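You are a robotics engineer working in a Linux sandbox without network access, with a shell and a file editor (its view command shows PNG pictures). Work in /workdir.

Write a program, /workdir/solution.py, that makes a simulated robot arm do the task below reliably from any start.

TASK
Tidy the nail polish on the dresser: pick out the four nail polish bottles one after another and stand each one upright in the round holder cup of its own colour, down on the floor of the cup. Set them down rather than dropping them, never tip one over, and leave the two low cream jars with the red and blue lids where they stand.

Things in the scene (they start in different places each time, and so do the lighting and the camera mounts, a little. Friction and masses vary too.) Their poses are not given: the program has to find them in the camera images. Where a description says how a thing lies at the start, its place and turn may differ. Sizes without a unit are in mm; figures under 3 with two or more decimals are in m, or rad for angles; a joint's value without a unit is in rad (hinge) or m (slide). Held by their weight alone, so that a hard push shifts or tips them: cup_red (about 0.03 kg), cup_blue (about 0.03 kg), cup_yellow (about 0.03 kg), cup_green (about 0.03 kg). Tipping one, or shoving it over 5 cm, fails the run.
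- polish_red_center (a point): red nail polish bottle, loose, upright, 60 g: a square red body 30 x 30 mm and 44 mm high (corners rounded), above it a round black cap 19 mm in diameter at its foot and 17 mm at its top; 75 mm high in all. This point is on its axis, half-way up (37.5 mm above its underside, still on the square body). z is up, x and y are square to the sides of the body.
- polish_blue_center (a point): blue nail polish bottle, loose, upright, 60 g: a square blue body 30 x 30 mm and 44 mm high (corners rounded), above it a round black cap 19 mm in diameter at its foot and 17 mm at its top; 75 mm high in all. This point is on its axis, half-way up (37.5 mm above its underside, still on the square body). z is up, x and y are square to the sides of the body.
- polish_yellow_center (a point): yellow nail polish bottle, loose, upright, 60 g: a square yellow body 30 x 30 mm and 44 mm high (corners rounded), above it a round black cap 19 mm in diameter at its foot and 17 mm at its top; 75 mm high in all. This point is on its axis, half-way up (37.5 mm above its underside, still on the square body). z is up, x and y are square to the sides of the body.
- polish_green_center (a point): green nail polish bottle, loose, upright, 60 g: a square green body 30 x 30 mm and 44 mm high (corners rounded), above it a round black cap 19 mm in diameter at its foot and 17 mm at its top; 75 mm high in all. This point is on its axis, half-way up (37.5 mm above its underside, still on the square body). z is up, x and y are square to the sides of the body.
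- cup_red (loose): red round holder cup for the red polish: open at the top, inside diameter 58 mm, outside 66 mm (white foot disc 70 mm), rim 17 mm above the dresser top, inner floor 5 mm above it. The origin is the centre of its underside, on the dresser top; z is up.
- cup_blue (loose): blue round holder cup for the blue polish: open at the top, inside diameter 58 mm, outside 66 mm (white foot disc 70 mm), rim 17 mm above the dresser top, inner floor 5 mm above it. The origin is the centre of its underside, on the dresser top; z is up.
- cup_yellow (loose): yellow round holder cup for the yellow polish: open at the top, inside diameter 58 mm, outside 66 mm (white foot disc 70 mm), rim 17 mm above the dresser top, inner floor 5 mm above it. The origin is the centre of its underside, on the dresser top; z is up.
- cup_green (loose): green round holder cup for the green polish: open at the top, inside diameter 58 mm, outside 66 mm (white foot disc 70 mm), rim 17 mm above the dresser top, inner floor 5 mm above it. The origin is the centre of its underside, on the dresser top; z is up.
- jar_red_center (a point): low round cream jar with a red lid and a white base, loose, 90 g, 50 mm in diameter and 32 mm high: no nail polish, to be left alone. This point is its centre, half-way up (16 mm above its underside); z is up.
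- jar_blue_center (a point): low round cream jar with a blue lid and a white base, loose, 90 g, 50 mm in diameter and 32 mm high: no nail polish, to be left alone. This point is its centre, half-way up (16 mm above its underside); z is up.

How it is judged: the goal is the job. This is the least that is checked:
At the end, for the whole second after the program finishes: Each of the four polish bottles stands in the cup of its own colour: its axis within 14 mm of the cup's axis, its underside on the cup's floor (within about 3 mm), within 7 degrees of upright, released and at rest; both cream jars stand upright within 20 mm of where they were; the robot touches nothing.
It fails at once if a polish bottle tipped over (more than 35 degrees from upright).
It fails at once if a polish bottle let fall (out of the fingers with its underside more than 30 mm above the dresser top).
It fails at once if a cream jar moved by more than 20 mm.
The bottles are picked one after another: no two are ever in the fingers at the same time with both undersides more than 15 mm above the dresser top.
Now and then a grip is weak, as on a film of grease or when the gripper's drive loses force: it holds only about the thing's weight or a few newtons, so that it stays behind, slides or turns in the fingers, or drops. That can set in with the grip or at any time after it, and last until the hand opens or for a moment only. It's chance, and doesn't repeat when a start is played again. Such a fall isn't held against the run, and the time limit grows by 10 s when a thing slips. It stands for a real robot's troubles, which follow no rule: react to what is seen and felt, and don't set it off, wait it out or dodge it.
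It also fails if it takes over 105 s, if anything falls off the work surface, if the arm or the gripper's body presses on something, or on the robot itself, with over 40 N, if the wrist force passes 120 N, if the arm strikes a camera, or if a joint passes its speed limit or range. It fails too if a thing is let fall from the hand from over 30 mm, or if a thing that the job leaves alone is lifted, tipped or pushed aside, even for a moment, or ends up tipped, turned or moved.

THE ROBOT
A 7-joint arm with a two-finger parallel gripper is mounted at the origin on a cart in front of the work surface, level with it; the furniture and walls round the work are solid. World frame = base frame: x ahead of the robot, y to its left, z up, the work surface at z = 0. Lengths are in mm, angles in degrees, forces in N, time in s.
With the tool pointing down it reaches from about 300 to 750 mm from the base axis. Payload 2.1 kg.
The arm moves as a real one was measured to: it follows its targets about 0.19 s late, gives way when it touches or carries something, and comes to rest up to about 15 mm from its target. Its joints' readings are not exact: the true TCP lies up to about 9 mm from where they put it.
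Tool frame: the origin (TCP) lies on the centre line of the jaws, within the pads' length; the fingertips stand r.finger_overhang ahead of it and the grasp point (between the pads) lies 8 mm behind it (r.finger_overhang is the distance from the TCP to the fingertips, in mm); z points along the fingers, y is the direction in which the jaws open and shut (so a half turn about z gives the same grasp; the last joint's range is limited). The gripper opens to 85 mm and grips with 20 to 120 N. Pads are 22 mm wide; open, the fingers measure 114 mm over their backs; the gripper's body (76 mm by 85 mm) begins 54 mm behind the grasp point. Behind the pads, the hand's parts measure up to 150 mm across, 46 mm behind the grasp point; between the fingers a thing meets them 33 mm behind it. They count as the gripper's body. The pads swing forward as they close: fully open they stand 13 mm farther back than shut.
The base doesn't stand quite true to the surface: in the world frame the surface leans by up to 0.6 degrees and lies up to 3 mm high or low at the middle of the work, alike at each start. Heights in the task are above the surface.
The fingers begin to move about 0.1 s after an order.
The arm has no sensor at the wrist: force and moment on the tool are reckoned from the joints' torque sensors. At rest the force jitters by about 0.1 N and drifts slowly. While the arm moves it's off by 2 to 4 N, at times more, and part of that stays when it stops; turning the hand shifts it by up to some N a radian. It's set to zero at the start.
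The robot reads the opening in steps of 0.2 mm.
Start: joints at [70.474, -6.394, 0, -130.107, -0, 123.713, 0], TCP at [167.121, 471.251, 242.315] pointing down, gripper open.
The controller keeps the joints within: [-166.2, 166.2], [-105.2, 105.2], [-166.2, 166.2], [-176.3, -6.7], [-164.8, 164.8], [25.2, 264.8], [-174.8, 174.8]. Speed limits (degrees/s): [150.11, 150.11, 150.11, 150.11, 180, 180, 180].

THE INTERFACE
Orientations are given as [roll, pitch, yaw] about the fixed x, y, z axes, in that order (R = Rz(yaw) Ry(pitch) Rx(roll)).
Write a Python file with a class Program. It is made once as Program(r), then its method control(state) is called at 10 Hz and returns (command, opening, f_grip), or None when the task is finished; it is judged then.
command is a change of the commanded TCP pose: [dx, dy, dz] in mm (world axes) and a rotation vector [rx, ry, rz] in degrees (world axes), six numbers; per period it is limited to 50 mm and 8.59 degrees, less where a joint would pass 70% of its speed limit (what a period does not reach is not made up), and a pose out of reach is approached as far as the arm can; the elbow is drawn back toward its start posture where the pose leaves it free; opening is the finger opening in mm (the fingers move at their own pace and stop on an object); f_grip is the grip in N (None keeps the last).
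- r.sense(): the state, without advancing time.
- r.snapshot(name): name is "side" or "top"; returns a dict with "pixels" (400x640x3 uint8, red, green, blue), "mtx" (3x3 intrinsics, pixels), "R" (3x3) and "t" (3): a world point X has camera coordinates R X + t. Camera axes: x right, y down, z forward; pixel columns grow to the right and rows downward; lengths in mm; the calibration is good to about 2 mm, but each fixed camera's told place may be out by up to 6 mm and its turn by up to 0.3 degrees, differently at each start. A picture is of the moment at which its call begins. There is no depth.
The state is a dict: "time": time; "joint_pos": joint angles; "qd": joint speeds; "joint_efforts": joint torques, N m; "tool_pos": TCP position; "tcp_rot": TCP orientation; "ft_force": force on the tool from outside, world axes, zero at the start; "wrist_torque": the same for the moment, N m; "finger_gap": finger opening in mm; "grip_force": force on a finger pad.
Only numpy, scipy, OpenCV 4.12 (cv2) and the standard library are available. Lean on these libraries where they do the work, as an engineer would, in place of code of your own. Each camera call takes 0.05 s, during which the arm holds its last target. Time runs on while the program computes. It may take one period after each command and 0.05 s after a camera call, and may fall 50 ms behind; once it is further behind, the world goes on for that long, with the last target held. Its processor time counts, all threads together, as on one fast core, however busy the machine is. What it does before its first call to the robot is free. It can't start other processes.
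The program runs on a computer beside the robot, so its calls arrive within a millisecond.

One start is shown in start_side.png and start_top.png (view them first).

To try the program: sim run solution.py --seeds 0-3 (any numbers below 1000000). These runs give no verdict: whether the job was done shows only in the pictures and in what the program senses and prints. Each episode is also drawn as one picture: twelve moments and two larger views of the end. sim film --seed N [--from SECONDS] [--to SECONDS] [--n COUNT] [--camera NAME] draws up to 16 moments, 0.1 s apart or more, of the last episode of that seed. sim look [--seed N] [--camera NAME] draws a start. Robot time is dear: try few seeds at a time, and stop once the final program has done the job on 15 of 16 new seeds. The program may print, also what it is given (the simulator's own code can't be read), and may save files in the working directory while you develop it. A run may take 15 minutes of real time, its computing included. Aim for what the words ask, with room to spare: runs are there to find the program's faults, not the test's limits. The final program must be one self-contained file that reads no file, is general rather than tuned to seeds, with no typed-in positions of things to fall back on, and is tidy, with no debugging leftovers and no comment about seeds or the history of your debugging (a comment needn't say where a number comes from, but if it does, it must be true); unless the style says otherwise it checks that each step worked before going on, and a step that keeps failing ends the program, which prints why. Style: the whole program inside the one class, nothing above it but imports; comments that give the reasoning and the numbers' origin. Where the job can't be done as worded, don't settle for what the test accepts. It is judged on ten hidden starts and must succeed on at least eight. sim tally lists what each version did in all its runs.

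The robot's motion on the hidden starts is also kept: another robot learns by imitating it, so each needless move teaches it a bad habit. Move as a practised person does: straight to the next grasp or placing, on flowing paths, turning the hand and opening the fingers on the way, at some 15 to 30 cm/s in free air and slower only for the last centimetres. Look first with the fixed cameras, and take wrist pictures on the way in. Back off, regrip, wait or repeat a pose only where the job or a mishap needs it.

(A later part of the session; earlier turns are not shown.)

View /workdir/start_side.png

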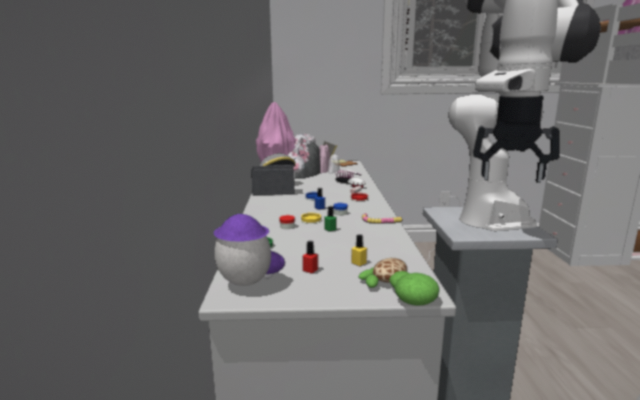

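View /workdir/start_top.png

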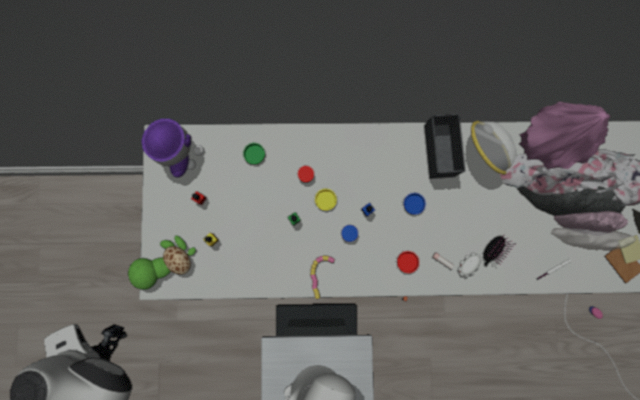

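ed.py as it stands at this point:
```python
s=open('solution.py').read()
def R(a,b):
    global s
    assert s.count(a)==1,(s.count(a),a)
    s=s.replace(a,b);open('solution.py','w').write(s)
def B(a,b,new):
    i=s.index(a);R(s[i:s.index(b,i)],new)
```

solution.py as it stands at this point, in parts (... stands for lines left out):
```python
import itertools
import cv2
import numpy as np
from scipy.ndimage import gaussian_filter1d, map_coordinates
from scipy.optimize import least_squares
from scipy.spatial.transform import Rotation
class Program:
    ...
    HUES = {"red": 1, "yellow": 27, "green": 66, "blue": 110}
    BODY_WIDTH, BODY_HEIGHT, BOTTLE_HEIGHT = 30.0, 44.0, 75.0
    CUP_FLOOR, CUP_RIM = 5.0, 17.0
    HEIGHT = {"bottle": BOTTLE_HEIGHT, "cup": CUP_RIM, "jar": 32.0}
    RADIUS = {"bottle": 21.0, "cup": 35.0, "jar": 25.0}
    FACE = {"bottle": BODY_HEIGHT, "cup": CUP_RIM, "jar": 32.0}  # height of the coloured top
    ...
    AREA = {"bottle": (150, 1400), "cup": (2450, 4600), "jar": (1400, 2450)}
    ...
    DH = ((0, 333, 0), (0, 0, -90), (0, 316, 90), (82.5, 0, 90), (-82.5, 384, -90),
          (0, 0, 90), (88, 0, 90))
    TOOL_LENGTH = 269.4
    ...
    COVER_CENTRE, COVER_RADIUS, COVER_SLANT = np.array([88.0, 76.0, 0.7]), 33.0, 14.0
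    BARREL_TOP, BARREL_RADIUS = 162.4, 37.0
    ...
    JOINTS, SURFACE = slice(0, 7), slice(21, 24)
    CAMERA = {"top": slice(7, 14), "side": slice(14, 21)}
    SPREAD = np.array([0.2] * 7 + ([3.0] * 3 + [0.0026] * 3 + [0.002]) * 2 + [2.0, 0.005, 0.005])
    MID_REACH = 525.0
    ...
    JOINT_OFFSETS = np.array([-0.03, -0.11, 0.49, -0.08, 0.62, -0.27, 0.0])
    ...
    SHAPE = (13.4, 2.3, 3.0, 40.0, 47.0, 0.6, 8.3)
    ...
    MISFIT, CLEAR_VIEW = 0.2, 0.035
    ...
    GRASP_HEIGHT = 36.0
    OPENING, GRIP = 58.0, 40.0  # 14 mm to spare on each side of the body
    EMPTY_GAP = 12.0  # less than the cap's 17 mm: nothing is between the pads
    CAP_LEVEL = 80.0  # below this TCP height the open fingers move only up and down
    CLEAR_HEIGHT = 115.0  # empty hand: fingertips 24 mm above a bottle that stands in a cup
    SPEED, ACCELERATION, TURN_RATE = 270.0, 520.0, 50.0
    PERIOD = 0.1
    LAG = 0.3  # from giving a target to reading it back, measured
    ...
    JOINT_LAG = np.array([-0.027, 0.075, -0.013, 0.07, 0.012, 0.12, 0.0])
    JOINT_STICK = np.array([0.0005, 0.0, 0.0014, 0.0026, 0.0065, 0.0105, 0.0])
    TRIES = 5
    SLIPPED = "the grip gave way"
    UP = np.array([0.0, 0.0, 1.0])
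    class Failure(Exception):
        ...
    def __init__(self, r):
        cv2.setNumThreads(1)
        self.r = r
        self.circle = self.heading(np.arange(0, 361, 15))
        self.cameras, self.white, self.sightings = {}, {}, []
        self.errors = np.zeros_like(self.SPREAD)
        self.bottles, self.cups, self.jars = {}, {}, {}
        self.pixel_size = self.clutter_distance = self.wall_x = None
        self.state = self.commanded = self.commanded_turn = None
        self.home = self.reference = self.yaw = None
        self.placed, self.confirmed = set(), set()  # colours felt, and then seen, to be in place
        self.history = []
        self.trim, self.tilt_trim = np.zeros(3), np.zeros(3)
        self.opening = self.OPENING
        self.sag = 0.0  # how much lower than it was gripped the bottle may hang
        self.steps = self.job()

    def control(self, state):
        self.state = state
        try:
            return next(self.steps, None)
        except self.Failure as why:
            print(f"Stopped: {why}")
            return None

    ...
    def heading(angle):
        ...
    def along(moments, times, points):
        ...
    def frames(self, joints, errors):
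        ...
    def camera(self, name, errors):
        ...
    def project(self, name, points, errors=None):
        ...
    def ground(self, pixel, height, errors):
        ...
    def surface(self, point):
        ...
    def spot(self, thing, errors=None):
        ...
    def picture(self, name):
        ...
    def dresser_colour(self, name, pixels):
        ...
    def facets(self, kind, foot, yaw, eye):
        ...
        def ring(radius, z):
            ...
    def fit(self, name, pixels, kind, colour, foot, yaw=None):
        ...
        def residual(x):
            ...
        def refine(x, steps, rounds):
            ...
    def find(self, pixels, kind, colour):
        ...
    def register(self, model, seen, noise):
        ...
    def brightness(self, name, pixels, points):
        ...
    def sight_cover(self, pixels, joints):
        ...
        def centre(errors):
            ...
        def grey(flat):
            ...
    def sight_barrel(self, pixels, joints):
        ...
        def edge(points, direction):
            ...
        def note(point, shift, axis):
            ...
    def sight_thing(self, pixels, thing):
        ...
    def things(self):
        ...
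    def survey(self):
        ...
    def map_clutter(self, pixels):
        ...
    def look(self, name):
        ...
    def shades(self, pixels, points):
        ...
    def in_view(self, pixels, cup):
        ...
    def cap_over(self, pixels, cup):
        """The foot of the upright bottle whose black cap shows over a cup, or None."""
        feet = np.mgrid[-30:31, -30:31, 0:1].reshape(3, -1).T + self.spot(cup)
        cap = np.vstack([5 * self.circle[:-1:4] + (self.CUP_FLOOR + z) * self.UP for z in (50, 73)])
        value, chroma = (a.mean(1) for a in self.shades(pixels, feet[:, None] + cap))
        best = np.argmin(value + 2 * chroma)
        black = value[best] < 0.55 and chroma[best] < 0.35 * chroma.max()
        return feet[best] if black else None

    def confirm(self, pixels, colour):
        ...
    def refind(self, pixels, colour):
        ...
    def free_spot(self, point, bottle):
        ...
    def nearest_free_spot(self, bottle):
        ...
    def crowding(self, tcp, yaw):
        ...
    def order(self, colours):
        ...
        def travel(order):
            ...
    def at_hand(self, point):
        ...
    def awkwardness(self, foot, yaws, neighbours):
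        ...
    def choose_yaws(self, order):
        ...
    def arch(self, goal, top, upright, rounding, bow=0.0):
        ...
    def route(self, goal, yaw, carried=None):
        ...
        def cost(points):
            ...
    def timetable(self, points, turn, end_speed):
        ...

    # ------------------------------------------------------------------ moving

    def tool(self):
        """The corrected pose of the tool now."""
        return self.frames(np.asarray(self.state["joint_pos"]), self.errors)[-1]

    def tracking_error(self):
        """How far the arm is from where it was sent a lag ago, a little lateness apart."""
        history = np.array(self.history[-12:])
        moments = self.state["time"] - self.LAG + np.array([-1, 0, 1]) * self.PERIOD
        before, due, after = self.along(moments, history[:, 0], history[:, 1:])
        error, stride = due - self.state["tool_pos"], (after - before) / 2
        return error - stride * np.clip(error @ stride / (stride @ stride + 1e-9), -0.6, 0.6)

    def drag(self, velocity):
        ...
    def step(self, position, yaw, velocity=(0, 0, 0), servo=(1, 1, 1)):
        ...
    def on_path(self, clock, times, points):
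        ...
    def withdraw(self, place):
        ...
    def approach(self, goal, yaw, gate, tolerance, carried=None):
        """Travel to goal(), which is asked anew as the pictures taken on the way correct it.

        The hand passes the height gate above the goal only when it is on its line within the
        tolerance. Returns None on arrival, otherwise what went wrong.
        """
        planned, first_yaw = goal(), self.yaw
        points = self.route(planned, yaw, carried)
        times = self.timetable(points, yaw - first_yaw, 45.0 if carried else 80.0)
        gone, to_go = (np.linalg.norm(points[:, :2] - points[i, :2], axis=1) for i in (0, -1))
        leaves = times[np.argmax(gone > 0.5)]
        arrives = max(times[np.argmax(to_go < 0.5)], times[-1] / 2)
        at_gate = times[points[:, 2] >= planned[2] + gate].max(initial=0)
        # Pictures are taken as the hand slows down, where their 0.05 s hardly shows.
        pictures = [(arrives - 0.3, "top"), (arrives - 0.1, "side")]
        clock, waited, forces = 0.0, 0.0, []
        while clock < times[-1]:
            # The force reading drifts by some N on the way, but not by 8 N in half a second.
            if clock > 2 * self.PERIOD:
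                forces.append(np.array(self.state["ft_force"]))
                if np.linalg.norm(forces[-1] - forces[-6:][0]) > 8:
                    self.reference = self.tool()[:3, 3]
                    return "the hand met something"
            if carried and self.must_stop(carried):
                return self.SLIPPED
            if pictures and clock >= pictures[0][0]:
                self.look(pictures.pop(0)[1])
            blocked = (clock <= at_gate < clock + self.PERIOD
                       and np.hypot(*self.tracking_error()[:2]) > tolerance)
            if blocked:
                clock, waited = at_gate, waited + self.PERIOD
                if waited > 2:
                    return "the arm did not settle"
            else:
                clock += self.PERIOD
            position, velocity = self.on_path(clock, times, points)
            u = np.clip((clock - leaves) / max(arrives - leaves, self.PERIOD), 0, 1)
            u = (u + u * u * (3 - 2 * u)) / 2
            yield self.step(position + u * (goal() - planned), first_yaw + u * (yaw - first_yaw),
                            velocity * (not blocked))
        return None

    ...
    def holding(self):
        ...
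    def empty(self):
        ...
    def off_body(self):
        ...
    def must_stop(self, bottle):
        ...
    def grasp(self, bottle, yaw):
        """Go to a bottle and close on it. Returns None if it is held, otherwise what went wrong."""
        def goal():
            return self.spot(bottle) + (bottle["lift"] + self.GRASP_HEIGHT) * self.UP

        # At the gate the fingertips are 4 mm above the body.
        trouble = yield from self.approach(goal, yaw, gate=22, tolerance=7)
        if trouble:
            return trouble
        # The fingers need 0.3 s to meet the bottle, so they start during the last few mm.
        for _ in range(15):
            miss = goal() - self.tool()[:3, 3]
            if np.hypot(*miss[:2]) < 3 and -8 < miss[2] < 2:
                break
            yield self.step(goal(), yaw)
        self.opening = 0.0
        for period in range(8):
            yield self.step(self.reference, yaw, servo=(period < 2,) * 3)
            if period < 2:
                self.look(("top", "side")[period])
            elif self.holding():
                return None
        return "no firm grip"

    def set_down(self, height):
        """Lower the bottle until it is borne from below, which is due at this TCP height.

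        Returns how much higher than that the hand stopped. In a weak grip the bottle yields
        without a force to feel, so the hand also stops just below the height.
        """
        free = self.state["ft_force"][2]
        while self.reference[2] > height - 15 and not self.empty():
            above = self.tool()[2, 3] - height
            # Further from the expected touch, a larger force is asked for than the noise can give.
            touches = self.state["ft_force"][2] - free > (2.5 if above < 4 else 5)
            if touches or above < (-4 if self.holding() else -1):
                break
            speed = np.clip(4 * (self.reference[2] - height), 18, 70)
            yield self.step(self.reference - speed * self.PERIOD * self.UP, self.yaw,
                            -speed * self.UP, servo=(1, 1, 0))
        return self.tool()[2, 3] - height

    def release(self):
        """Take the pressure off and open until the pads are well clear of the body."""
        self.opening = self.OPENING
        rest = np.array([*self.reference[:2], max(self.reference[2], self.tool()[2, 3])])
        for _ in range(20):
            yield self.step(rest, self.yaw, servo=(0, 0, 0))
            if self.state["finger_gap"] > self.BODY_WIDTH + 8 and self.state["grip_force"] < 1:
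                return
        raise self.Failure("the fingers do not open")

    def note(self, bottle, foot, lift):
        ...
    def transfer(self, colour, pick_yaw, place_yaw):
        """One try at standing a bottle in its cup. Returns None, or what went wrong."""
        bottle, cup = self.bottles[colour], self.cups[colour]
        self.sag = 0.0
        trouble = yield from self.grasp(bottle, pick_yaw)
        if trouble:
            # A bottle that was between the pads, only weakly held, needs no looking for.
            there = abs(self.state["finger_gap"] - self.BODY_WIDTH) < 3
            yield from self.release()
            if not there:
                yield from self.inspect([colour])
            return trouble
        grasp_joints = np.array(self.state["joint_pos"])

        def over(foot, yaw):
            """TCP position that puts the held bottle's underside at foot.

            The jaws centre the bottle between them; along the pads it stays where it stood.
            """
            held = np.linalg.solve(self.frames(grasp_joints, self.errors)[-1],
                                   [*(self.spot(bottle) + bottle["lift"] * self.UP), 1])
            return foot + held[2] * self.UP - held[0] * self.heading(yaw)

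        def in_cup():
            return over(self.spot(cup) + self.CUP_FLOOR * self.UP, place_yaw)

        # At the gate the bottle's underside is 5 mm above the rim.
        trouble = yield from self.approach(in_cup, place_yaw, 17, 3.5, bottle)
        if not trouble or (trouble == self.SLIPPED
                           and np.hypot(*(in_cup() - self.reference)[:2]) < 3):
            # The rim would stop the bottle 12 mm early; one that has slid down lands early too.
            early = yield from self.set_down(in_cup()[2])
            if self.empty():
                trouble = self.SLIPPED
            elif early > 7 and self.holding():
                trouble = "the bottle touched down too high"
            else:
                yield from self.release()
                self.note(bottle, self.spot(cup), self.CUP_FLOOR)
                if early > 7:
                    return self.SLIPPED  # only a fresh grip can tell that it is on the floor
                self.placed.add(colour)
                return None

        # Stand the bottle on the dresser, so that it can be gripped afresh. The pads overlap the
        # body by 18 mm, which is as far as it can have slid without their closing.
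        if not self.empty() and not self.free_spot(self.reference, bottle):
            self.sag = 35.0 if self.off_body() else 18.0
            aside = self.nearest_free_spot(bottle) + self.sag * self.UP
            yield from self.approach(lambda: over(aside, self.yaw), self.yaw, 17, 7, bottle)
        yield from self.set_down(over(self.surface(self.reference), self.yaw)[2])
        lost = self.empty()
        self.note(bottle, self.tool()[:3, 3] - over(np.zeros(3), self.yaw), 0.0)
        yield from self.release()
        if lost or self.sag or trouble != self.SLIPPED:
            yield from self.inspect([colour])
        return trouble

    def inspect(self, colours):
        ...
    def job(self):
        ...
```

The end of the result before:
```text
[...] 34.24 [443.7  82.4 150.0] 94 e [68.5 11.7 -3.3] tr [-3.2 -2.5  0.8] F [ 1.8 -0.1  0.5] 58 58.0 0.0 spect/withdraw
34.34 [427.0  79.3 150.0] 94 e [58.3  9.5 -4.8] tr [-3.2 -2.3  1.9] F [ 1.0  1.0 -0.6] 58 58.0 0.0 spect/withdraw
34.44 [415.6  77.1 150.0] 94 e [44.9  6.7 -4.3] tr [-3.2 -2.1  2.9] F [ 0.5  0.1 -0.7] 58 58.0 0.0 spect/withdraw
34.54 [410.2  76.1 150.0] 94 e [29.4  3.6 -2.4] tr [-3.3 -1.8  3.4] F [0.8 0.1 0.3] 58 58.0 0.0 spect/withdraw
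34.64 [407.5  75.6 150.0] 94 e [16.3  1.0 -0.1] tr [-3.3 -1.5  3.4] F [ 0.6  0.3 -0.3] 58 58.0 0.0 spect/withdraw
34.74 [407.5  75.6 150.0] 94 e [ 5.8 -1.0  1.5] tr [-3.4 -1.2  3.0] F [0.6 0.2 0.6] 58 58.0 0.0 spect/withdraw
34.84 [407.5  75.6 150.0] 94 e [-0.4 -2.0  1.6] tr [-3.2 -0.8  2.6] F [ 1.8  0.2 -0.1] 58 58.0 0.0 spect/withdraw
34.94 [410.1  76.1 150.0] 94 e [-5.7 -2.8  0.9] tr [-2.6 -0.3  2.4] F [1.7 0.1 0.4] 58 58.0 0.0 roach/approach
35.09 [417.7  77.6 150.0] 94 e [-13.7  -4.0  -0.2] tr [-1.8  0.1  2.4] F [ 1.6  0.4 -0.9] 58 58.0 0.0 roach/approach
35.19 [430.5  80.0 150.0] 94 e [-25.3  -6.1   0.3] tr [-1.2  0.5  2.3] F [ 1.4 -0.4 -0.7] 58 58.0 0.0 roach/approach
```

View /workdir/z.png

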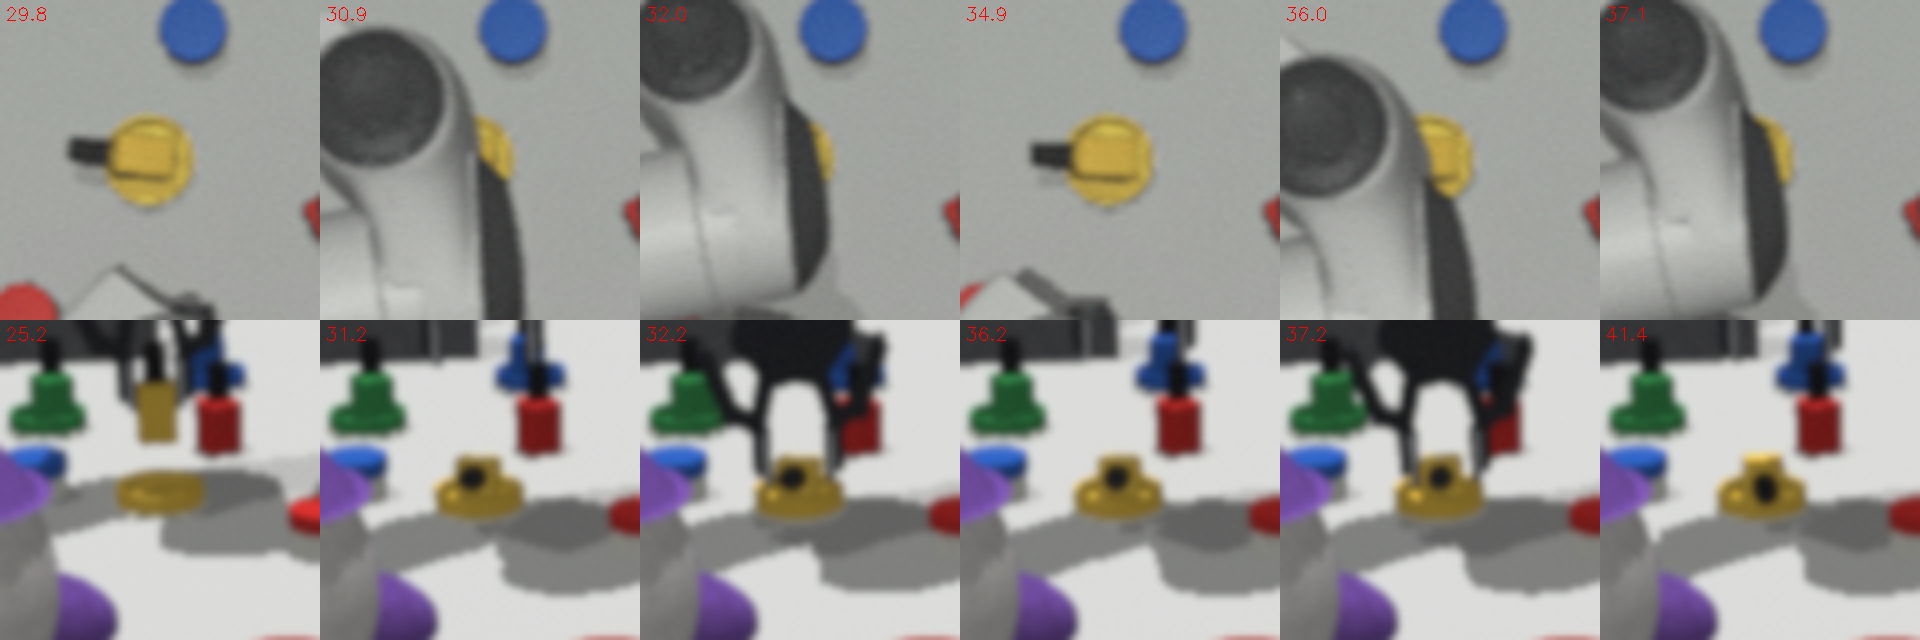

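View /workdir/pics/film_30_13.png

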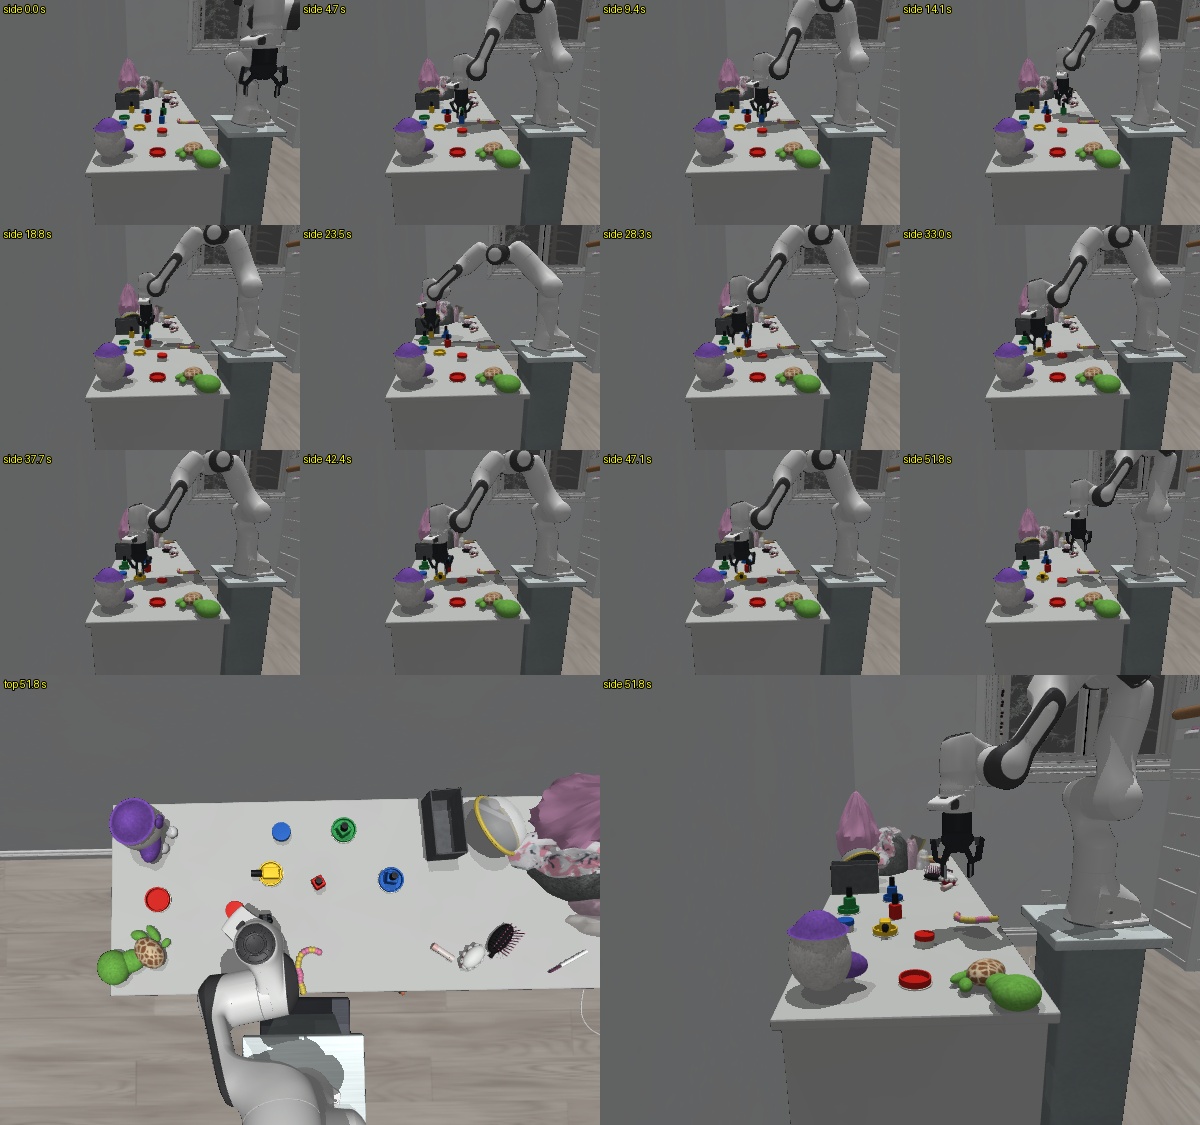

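```bash
cd /workdir; python3 - <<'E'
from ed import *
R("        self.history = []\n","        self.history, self.forces = [], []\n")
R("        self.state = state\n",'        self.state = state\n        self.forces.append(np.array(state["ft_force"]))\n')
R("    def tracking_error(",'''    def resting_force(self):
        """The force reading of about half a second ago: it drifts, so only changes tell."""
        return np.median(self.forces[-8:][:5], axis=0)

    def tracking_error(''')
R("clock, waited, forces = 0.0, 0.0, []","clock = waited = 0.0")
B("            # The force reading drifts by","            if carried and self.must_stop",'''            # In free air the reading changes by up to 4 N. A drop in z is only a load coming off.
            push = (self.forces[-1] - self.resting_force()).clip([-np.inf, -np.inf, 0])
            if clock > 2 * self.LAG and np.linalg.norm(push) > 8:
                self.reference = self.tool()[:3, 3]
                return "the hand met something"
''')
R('free = self.state["ft_force"][2]','free = self.resting_force()[2]')
R('touches = self.state["ft_force"][2] - free','touches = self.forces[-1][2] - free')
R("        return self.tool()[2, 3] - height\n","        self.reference[2] = self.tool()[2, 3]  # takes the pressure off\n        return self.reference[2] - height\n")
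R('"""Take the pressure off and open until','"""Open until')
R("        rest = np.array([*self.reference[:2], max(self.reference[2], self.tool()[2, 3])])\n","")
R("self.step(rest,","self.step(self.reference,")
B("        if not self.empty() and not self.free_spot","        yield from self.set_down(over(",'''        for _ in range(self.TRIES):
            if self.empty() or self.free_spot(self.reference, bottle):
                break
            self.sag = 35.0 if self.off_body() else 18.0
            aside = self.nearest_free_spot(bottle) + (self.GRASP_HEIGHT + self.sag) * self.UP
            yield from self.approach(aside.copy, self.yaw, 17, 7, bottle)
        else:
            raise self.Failure(f"there is nowhere to stand the {colour} bottle")
''')
R("        best = np.argmin(value + 2 * chroma)\n","        best = np.argmin(value + 2 * chroma)\n        inside = np.linalg.norm(feet[best] - self.spot(cup)) < 29\n")
R("if black else None","if black and inside else None")
E
tail -n +$(grep -n '^Logged=' inj.py | cut -d: -f1) inj.py > inj.txt; cat solution.py wrap.txt inj.txt > inj.py; sim run inj.py --seeds 13; awk 'length>100' solution.py; sed -n '1,90p;/--- moving/,$p' solution.py
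```

```text
seed 13: ran (47.95 s, 0.35 s of it while the program computed)
  peaks (forces smoothed over 0.04 s; joint_speed as a share of its limit): {'wrist_N': 11.53, 'joint_speed': 0.46}
  printed:
    6.7 s, blue bottle: the grip gave way
    17.5 s, green bottle: the grip gave way
    33.5 s, yellow bottle: the bottle touched down too high
    early [-0.7, 0.1, 27.4, 2.0, 11.7, 0.3, 1.8, 1.7] off [[2.0, 2.0], [-1.0, 2.0], [-3.0, -1.0], [-3.0, -3.0]]
    All four bottles stand in their cups.
    log 4743
seed 13 drawn, picture: /workdir/pics/film_31_13.png
1 run
                    + np.outer((half - corner * np.array([0.3, 1, 1, 0.3])) * [-1, -1, 1, 1], along))
        return all(np.hypot(*(self.spot(thing) - point)[:2]) > (62 if thing["kind"] == "cup" else 75)
import itertools

import cv2
import numpy as np
from scipy.ndimage import gaussian_filter1d, map_coordinates
from scipy.optimize import least_squares
from scipy.spatial.transform import Rotation


class Program:
    """Stands four nail polish bottles in the cups of their colours.

    A bottle has only 8 mm of room in its cup (29 mm radius less half the body's diagonal), and
    both the cameras and the joint readings may be out by as much. So the program registers them
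    to each other as it works: the top camera sees the round cover on the wrist, the side camera
    the gripper's barrel, and both see the things on the dresser. Paths are planned in that
    corrected world, and a servo takes out what the soft arm leaves undone.

    The job is a generator that yields one command per period. Units: mm, degrees, N, s.
    """

    # Things: sizes from the task; OpenCV hues (0..180) read off the pictures.
    HUES = {"red": 1, "yellow": 27, "green": 66, "blue": 110}
    BODY_WIDTH, BODY_HEIGHT, BOTTLE_HEIGHT = 30.0, 44.0, 75.0
    CUP_FLOOR, CUP_RIM = 5.0, 17.0
    HEIGHT = {"bottle": BOTTLE_HEIGHT, "cup": CUP_RIM, "jar": 32.0}
    RADIUS = {"bottle": 21.0, "cup": 35.0, "jar": 25.0}
    FACE = {"bottle": BODY_HEIGHT, "cup": CUP_RIM, "jar": 32.0}  # height of the coloured top
    # Coloured area seen from above, mm^2: nominally 620, 3420 and 1960.
    AREA = {"bottle": (150, 1400), "cup": (2450, 4600), "jar": (1400, 2450)}

    # Arm: Franka's modified DH table (a, d, alpha); with this tool length it gives tool_pos.
    DH = ((0, 333, 0), (0, 0, -90), (0, 316, 90), (82.5, 0, 90), (-82.5, 384, -90),
          (0, 0, 90), (88, 0, 90))
    TOOL_LENGTH = 269.4
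    # Marks on the arm, measured in pictures. The cover is given in the frame of link 6; the top
    # of the black barrel is a distance behind the TCP.
    COVER_CENTRE, COVER_RADIUS, COVER_SLANT = np.array([88.0, 76.0, 0.7]), 33.0, 14.0
    BARREL_TOP, BARREL_RADIUS = 162.4, 37.0

    # Registration: the unknown errors, and their spreads, about half of the task's bounds.
    # Joints: 0.2 degrees each moves the TCP some 4 mm. Cameras: shift (mm), turn (rad), scale.
    # Surface: height at the middle of the reach (mm) and two slopes.
    JOINTS, SURFACE = slice(0, 7), slice(21, 24)
    CAMERA = {"top": slice(7, 14), "side": slice(14, 21)}
    SPREAD = np.array([0.2] * 7 + ([3.0] * 3 + [0.0026] * 3 + [0.002]) * 2 + [2.0, 0.005, 0.005])
    MID_REACH = 525.0
    # The lasting part of this arm's joint errors, calibrated from recorded pictures of it.
    JOINT_OFFSETS = np.array([-0.03, -0.11, 0.49, -0.08, 0.62, -0.27, 0.0])

    # The bottle's colour as it shows, fitted to pictures: half width, corner radius, the heights
    # of its lower edge, shoulder and neck, the neck's width as a share of the body's, cap radius.
    SHAPE = (13.4, 2.3, 3.0, 40.0, 47.0, 0.6, 8.3)
    # Misfits: the right thing leaves under 0.1 and clutter over 0.3; a side view is trusted
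    # only where next to nothing is hidden.
    MISFIT, CLEAR_VIEW = 0.2, 0.035

    # The hand meets a thing 33 + 8 mm behind the TCP, so over a 75 mm bottle the TCP can go down
    # to 34 mm. The pads then hold the square body and stay well above the cup's rim.
    GRASP_HEIGHT = 36.0
    OPENING, GRIP = 58.0, 40.0  # 14 mm to spare on each side of the body
    EMPTY_GAP = 12.0  # less than the cap's 17 mm: nothing is between the pads
    CAP_LEVEL = 80.0  # below this TCP height the open fingers move only up and down
    CLEAR_HEIGHT = 115.0  # empty hand: fingertips 24 mm above a bottle that stands in a cup
    SPEED, ACCELERATION, TURN_RATE = 270.0, 520.0, 50.0
    PERIOD = 0.1
    LAG = 0.3  # from giving a target to reading it back, measured
    # Fitted to recorded motion: each joint's further lag (s) and its friction's offset (rad).
    JOINT_LAG = np.array([-0.027, 0.075, -0.013, 0.07, 0.012, 0.12, 0.0])
    JOINT_STICK = np.array([0.0005, 0.0, 0.0014, 0.0026, 0.0065, 0.0105, 0.0])
    TRIES = 5
    SLIPPED = "the grip gave way"
    UP = np.array([0.0, 0.0, 1.0])

    class Failure(Exception):
        """The job cannot go on."""

    def __init__(self, r):
        cv2.setNumThreads(1)
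        self.r = r
        self.circle = self.heading(np.arange(0, 361, 15))
        self.cameras, self.white, self.sightings = {}, {}, []
        self.errors = np.zeros_like(self.SPREAD)
        self.bottles, self.cups, self.jars = {}, {}, {}
        self.pixel_size = self.clutter_distance = self.wall_x = None
        self.state = self.commanded = self.commanded_turn = None
        self.home = self.reference = self.yaw = None
        self.placed, self.confirmed = set(), set()  # colours felt, and then seen, to be in place
        self.history, self.forces = [], []
        self.trim, self.tilt_trim = np.zeros(3), np.zeros(3)
    # ------------------------------------------------------------------ moving

    def tool(self):
        """The corrected pose of the tool now."""
        return self.frames(np.asarray(self.state["joint_pos"]), self.errors)[-1]

    def resting_force(self):
        """The force reading of about half a second ago: it drifts, so only changes tell."""
        return np.median(self.forces[-8:][:5], axis=0)

    def tracking_error(self):
        """How far the arm is from where it was sent a lag ago, a little lateness apart."""
        history = np.array(self.history[-12:])
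        moments = self.state["time"] - self.LAG + np.array([-1, 0, 1]) * self.PERIOD
        before, due, after = self.along(moments, history[:, 0], history[:, 1:])
        error, stride = due - self.state["tool_pos"], (after - before) / 2
        return error - stride * np.clip(error @ stride / (stride @ stride + 1e-9), -0.6, 0.6)

    def drag(self, velocity):
        """How far friction holds the TCP back at this velocity, beyond the common lag."""
        poses = self.frames(np.asarray(self.state["joint_pos"]), self.errors)
        axes = poses[:, :3, 2]
        jacobian = np.vstack([np.cross(axes, poses[-1, :3, 3] - poses[:, :3, 3]).T, axes.T])
        rates = np.linalg.pinv(jacobian)[:, :3] @ velocity
        return jacobian[:3] @ (self.JOINT_LAG * rates + self.JOINT_STICK * np.tanh(rates / 0.02))

    def step(self, position, yaw, velocity=(0, 0, 0), servo=(1, 1, 1)):
        """The command for one period toward a pose in the corrected world.

        Friction leaves the soft arm some mm and a degree off its target. What can be foreseen is
        added to the target; feedback, slow enough for the lag, trims out the rest. servo switches
        that off along the axes in which the hand may be touching something.
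        """
        tool = self.tool()
        self.reference, self.yaw = np.array(position), yaw
        as_read = position + (self.state["tool_pos"] - tool[:3, 3])
        self.history.append([self.r.sense()["time"], *as_read])
        error = self.tracking_error().clip(-8, 8) * servo
        self.trim = np.clip(self.trim + 0.24 * error, -20, 20)
        if any(servo):
            self.tilt_trim = np.clip(self.tilt_trim + 0.12 * np.cross(self.UP, tool[:3, 2]),
                                     -0.05, 0.05)
        shift = as_read + self.drag(velocity) + self.trim + 0.4 * error - self.commanded
        shift *= min(1.0, 45 / max(np.linalg.norm(shift), 1e-9))
        attitude = (Rotation.from_rotvec(self.tilt_trim)
                    * Rotation.from_euler("xyz", [180, 0, yaw], degrees=True))
        turn = (attitude * self.commanded_turn.inv()).as_rotvec(degrees=True)
        turn *= min(1.0, 8.5 / max(np.linalg.norm(turn), 1e-9))
        self.commanded = self.commanded + shift
        self.commanded_turn = Rotation.from_rotvec(turn, degrees=True) * self.commanded_turn
        return [*shift, *turn], self.opening, self.GRIP

    def on_path(self, clock, times, points):
        """Position and velocity on a timed path."""
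        before, now, after = self.along(clock + np.array([-1, 0, 1]) * self.PERIOD, times, points)
        return now, (after - before) / (2 * self.PERIOD)

    def withdraw(self, place):
        """Lift the open hand clear of the bottles and take it to a place in free air."""
        points = self.arch(place, place[2], (self.CAP_LEVEL, place[2]), (70, 0))
        times = self.timetable(points, 0, self.SPEED)
        for clock in np.arange(self.PERIOD, times[-1] + self.LAG, self.PERIOD):
            position, velocity = self.on_path(clock, times, points)
            yield self.step(position, self.yaw, velocity)

    def approach(self, goal, yaw, gate, tolerance, carried=None):
        """Travel to goal(), which is asked anew as the pictures taken on the way correct it.

        The hand passes the height gate above the goal only when it is on its line within the
        tolerance. Returns None on arrival, otherwise what went wrong.
        """
        planned, first_yaw = goal(), self.yaw
        points = self.route(planned, yaw, carried)
        times = self.timetable(points, yaw - first_yaw, 45.0 if carried else 80.0)
        gone, to_go = (np.linalg.norm(points[:, :2] - points[i, :2], axis=1) for i in (0, -1))
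        leaves = times[np.argmax(gone > 0.5)]
        arrives = max(times[np.argmax(to_go < 0.5)], times[-1] / 2)
        at_gate = times[points[:, 2] >= planned[2] + gate].max(initial=0)
        # Pictures are taken as the hand slows down, where their 0.05 s hardly shows.
        pictures = [(arrives - 0.3, "top"), (arrives - 0.1, "side")]
        clock = waited = 0.0
        while clock < times[-1]:
            # In free air the reading changes by up to 4 N. A drop in z is only a load coming off.
            push = (self.forces[-1] - self.resting_force()).clip([-np.inf, -np.inf, 0])
            if clock > 2 * self.LAG and np.linalg.norm(push) > 8:
                self.reference = self.tool()[:3, 3]
                return "the hand met something"
            if carried and self.must_stop(carried):
                return self.SLIPPED
            if pictures and clock >= pictures[0][0]:
                self.look(pictures.pop(0)[1])
            blocked = (clock <= at_gate < clock + self.PERIOD
                       and np.hypot(*self.tracking_error()[:2]) > tolerance)
            if blocked:
                clock, waited = at_gate, waited + self.PERIOD
                if waited > 2:
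                    return "the arm did not settle"
            else:
                clock += self.PERIOD
            position, velocity = self.on_path(clock, times, points)
            u = np.clip((clock - leaves) / max(arrives - leaves, self.PERIOD), 0, 1)
            u = (u + u * u * (3 - 2 * u)) / 2
            yield self.step(position + u * (goal() - planned), first_yaw + u * (yaw - first_yaw),
                            velocity * (not blocked))
        return None

    # ------------------------------------------------------------------ the job

    def holding(self):
        """Whether the pads press firmly on the square body."""
        return (abs(self.state["finger_gap"] - self.BODY_WIDTH) < 3
                and self.state["grip_force"] > 0.6 * self.GRIP)

    def empty(self):
        return self.state["finger_gap"] < self.EMPTY_GAP

    def off_body(self):
        """Whether the pads have closed past the body: the bottle has slid to its cap, or out."""
        return self.state["finger_gap"] < self.BODY_WIDTH - 3

    def must_stop(self, bottle):
        """A bottle that slides stops the carry at once; a fading grip, where it can stand."""
        if self.empty() or (self.off_body() and not self.sag):
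            return True
        return not self.holding() and self.free_spot(self.reference, bottle)

    def grasp(self, bottle, yaw):
        """Go to a bottle and close on it. Returns None if it is held, otherwise what went wrong."""
        def goal():
            return self.spot(bottle) + (bottle["lift"] + self.GRASP_HEIGHT) * self.UP

        # At the gate the fingertips are 4 mm above the body.
        trouble = yield from self.approach(goal, yaw, gate=22, tolerance=7)
        if trouble:
            return trouble
        # The fingers need 0.3 s to meet the bottle, so they start during the last few mm.
        for _ in range(15):
            miss = goal() - self.tool()[:3, 3]
            if np.hypot(*miss[:2]) < 3 and -8 < miss[2] < 2:
                break
            yield self.step(goal(), yaw)
        self.opening = 0.0
        for period in range(8):
            yield self.step(self.reference, yaw, servo=(period < 2,) * 3)
            if period < 2:
                self.look(("top", "side")[period])
            elif self.holding():
                return None
        return "no firm grip"

    def set_down(self, height):
        """Lower the bottle until it is borne from below, which is due at this TCP height.

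        Returns how much higher than that the hand stopped. In a weak grip the bottle yields
        without a force to feel, so the hand also stops just below the height.
        """
        free = self.resting_force()[2]
        while self.reference[2] > height - 15 and not self.empty():
            above = self.tool()[2, 3] - height
            # Further from the expected touch, a larger force is asked for than the noise can give.
            touches = self.forces[-1][2] - free > (2.5 if above < 4 else 5)
            if touches or above < (-4 if self.holding() else -1):
                break
            speed = np.clip(4 * (self.reference[2] - height), 18, 70)
            yield self.step(self.reference - speed * self.PERIOD * self.UP, self.yaw,
                            -speed * self.UP, servo=(1, 1, 0))
        self.reference[2] = self.tool()[2, 3]  # takes the pressure off
        return self.reference[2] - height

    def release(self):
        """Open until the pads are well clear of the body."""
        self.opening = self.OPENING
        for _ in range(20):
            yield self.step(self.reference, self.yaw, servo=(0, 0, 0))
            if self.state["finger_gap"] > self.BODY_WIDTH + 8 and self.state["grip_force"] < 1:
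                return
        raise self.Failure("the fingers do not open")

    def note(self, bottle, foot, lift):
        """Record that a bottle now stands at foot, square to the hand."""
        bottle.update(lift=lift, yaw=self.yaw % 90,
                      pixel=self.project("top", self.surface(foot)
                                         + (lift + self.BODY_HEIGHT) * self.UP))

    def transfer(self, colour, pick_yaw, place_yaw):
        """One try at standing a bottle in its cup. Returns None, or what went wrong."""
        bottle, cup = self.bottles[colour], self.cups[colour]
        self.sag = 0.0
        trouble = yield from self.grasp(bottle, pick_yaw)
        if trouble:
            # A bottle that was between the pads, only weakly held, needs no looking for.
            there = abs(self.state["finger_gap"] - self.BODY_WIDTH) < 3
            yield from self.release()
            if not there:
                yield from self.inspect([colour])
            return trouble
        grasp_joints = np.array(self.state["joint_pos"])

        def over(foot, yaw):
            """TCP position that puts the held bottle's underside at foot.

            The jaws centre the bottle between them; along the pads it stays where it stood.
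            """
            held = np.linalg.solve(self.frames(grasp_joints, self.errors)[-1],
                                   [*(self.spot(bottle) + bottle["lift"] * self.UP), 1])
            return foot + held[2] * self.UP - held[0] * self.heading(yaw)

        def in_cup():
            return over(self.spot(cup) + self.CUP_FLOOR * self.UP, place_yaw)

        # At the gate the bottle's underside is 5 mm above the rim.
        trouble = yield from self.approach(in_cup, place_yaw, 17, 3.5, bottle)
        if not trouble or (trouble == self.SLIPPED
                           and np.hypot(*(in_cup() - self.reference)[:2]) < 3):
            # The rim would stop the bottle 12 mm early; one that has slid down lands early too.
            early = yield from self.set_down(in_cup()[2])
            if self.empty():
                trouble = self.SLIPPED
            elif early > 7 and self.holding():
                trouble = "the bottle touched down too high"
            else:
                yield from self.release()
                self.note(bottle, self.spot(cup), self.CUP_FLOOR)
                if early > 7:
                    return self.SLIPPED  # only a fresh grip can tell that it is on the floor
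                self.placed.add(colour)
                return None

        # Stand the bottle on the dresser, so that it can be gripped afresh. The pads overlap the
        # body by 18 mm, which is as far as it can have slid without their closing.
        for _ in range(self.TRIES):
            if self.empty() or self.free_spot(self.reference, bottle):
                break
            self.sag = 35.0 if self.off_body() else 18.0
            aside = self.nearest_free_spot(bottle) + (self.GRASP_HEIGHT + self.sag) * self.UP
            yield from self.approach(aside.copy, self.yaw, 17, 7, bottle)
        else:
            raise self.Failure(f"there is nowhere to stand the {colour} bottle")
        yield from self.set_down(over(self.surface(self.reference), self.yaw)[2])
        lost = self.empty()
        self.note(bottle, self.tool()[:3, 3] - over(np.zeros(3), self.yaw), 0.0)
        yield from self.release()
        if lost or self.sag or trouble != self.SLIPPED:
            yield from self.inspect([colour])
        return trouble

    def inspect(self, colours):
        """Draw the arm back, as it hides the dresser from above, and see where these bottles are.

        190 mm toward the base uncovers what was under the hand; the start pose uncovers all.
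        """
        radius = np.hypot(*self.reference[:2])
        back = self.reference * max(330, radius - 190) / radius
        back[2] = max(self.reference[2], self.CLEAR_HEIGHT + 35)
        for place in (back, self.home):
            yield from self.withdraw(place)
            pixels = self.look("top")
            colours = [c for c in colours if c not in self.confirmed and not self.refind(pixels, c)]
            if not colours:
                return
        raise self.Failure(f"the {colours[0]} bottle is not seen standing anywhere")

    def job(self):
        self.commanded = np.array(self.state["tool_pos"])
        self.commanded_turn = Rotation.from_euler("xyz", self.state["tcp_rot"], degrees=True)
        self.survey()
        self.home = self.reference = self.tool()[:3, 3]
        self.yaw = self.state["tcp_rot"][2]
        self.history.append([self.r.sense()["time"] - self.PERIOD, *self.commanded])
        tries = dict.fromkeys(self.HUES, 0)
        while len(self.confirmed) < len(self.HUES):
            left = [colour for colour in self.HUES if colour not in self.placed]
            if not left:
                yield from self.inspect(list(self.HUES))
                continue
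            order = self.order(left)
            colour = order[0]
            tries[colour] += 1
            if tries[colour] > self.TRIES:
                raise self.Failure(f"{self.TRIES} tries did not get the {colour} bottle in its cup")
            trouble = yield from self.transfer(colour, *self.choose_yaws(order))
            if trouble:
                print(f"{self.state['time']:.1f} s, {colour} bottle: {trouble}")
        print("All four bottles stand in their cups.")
```

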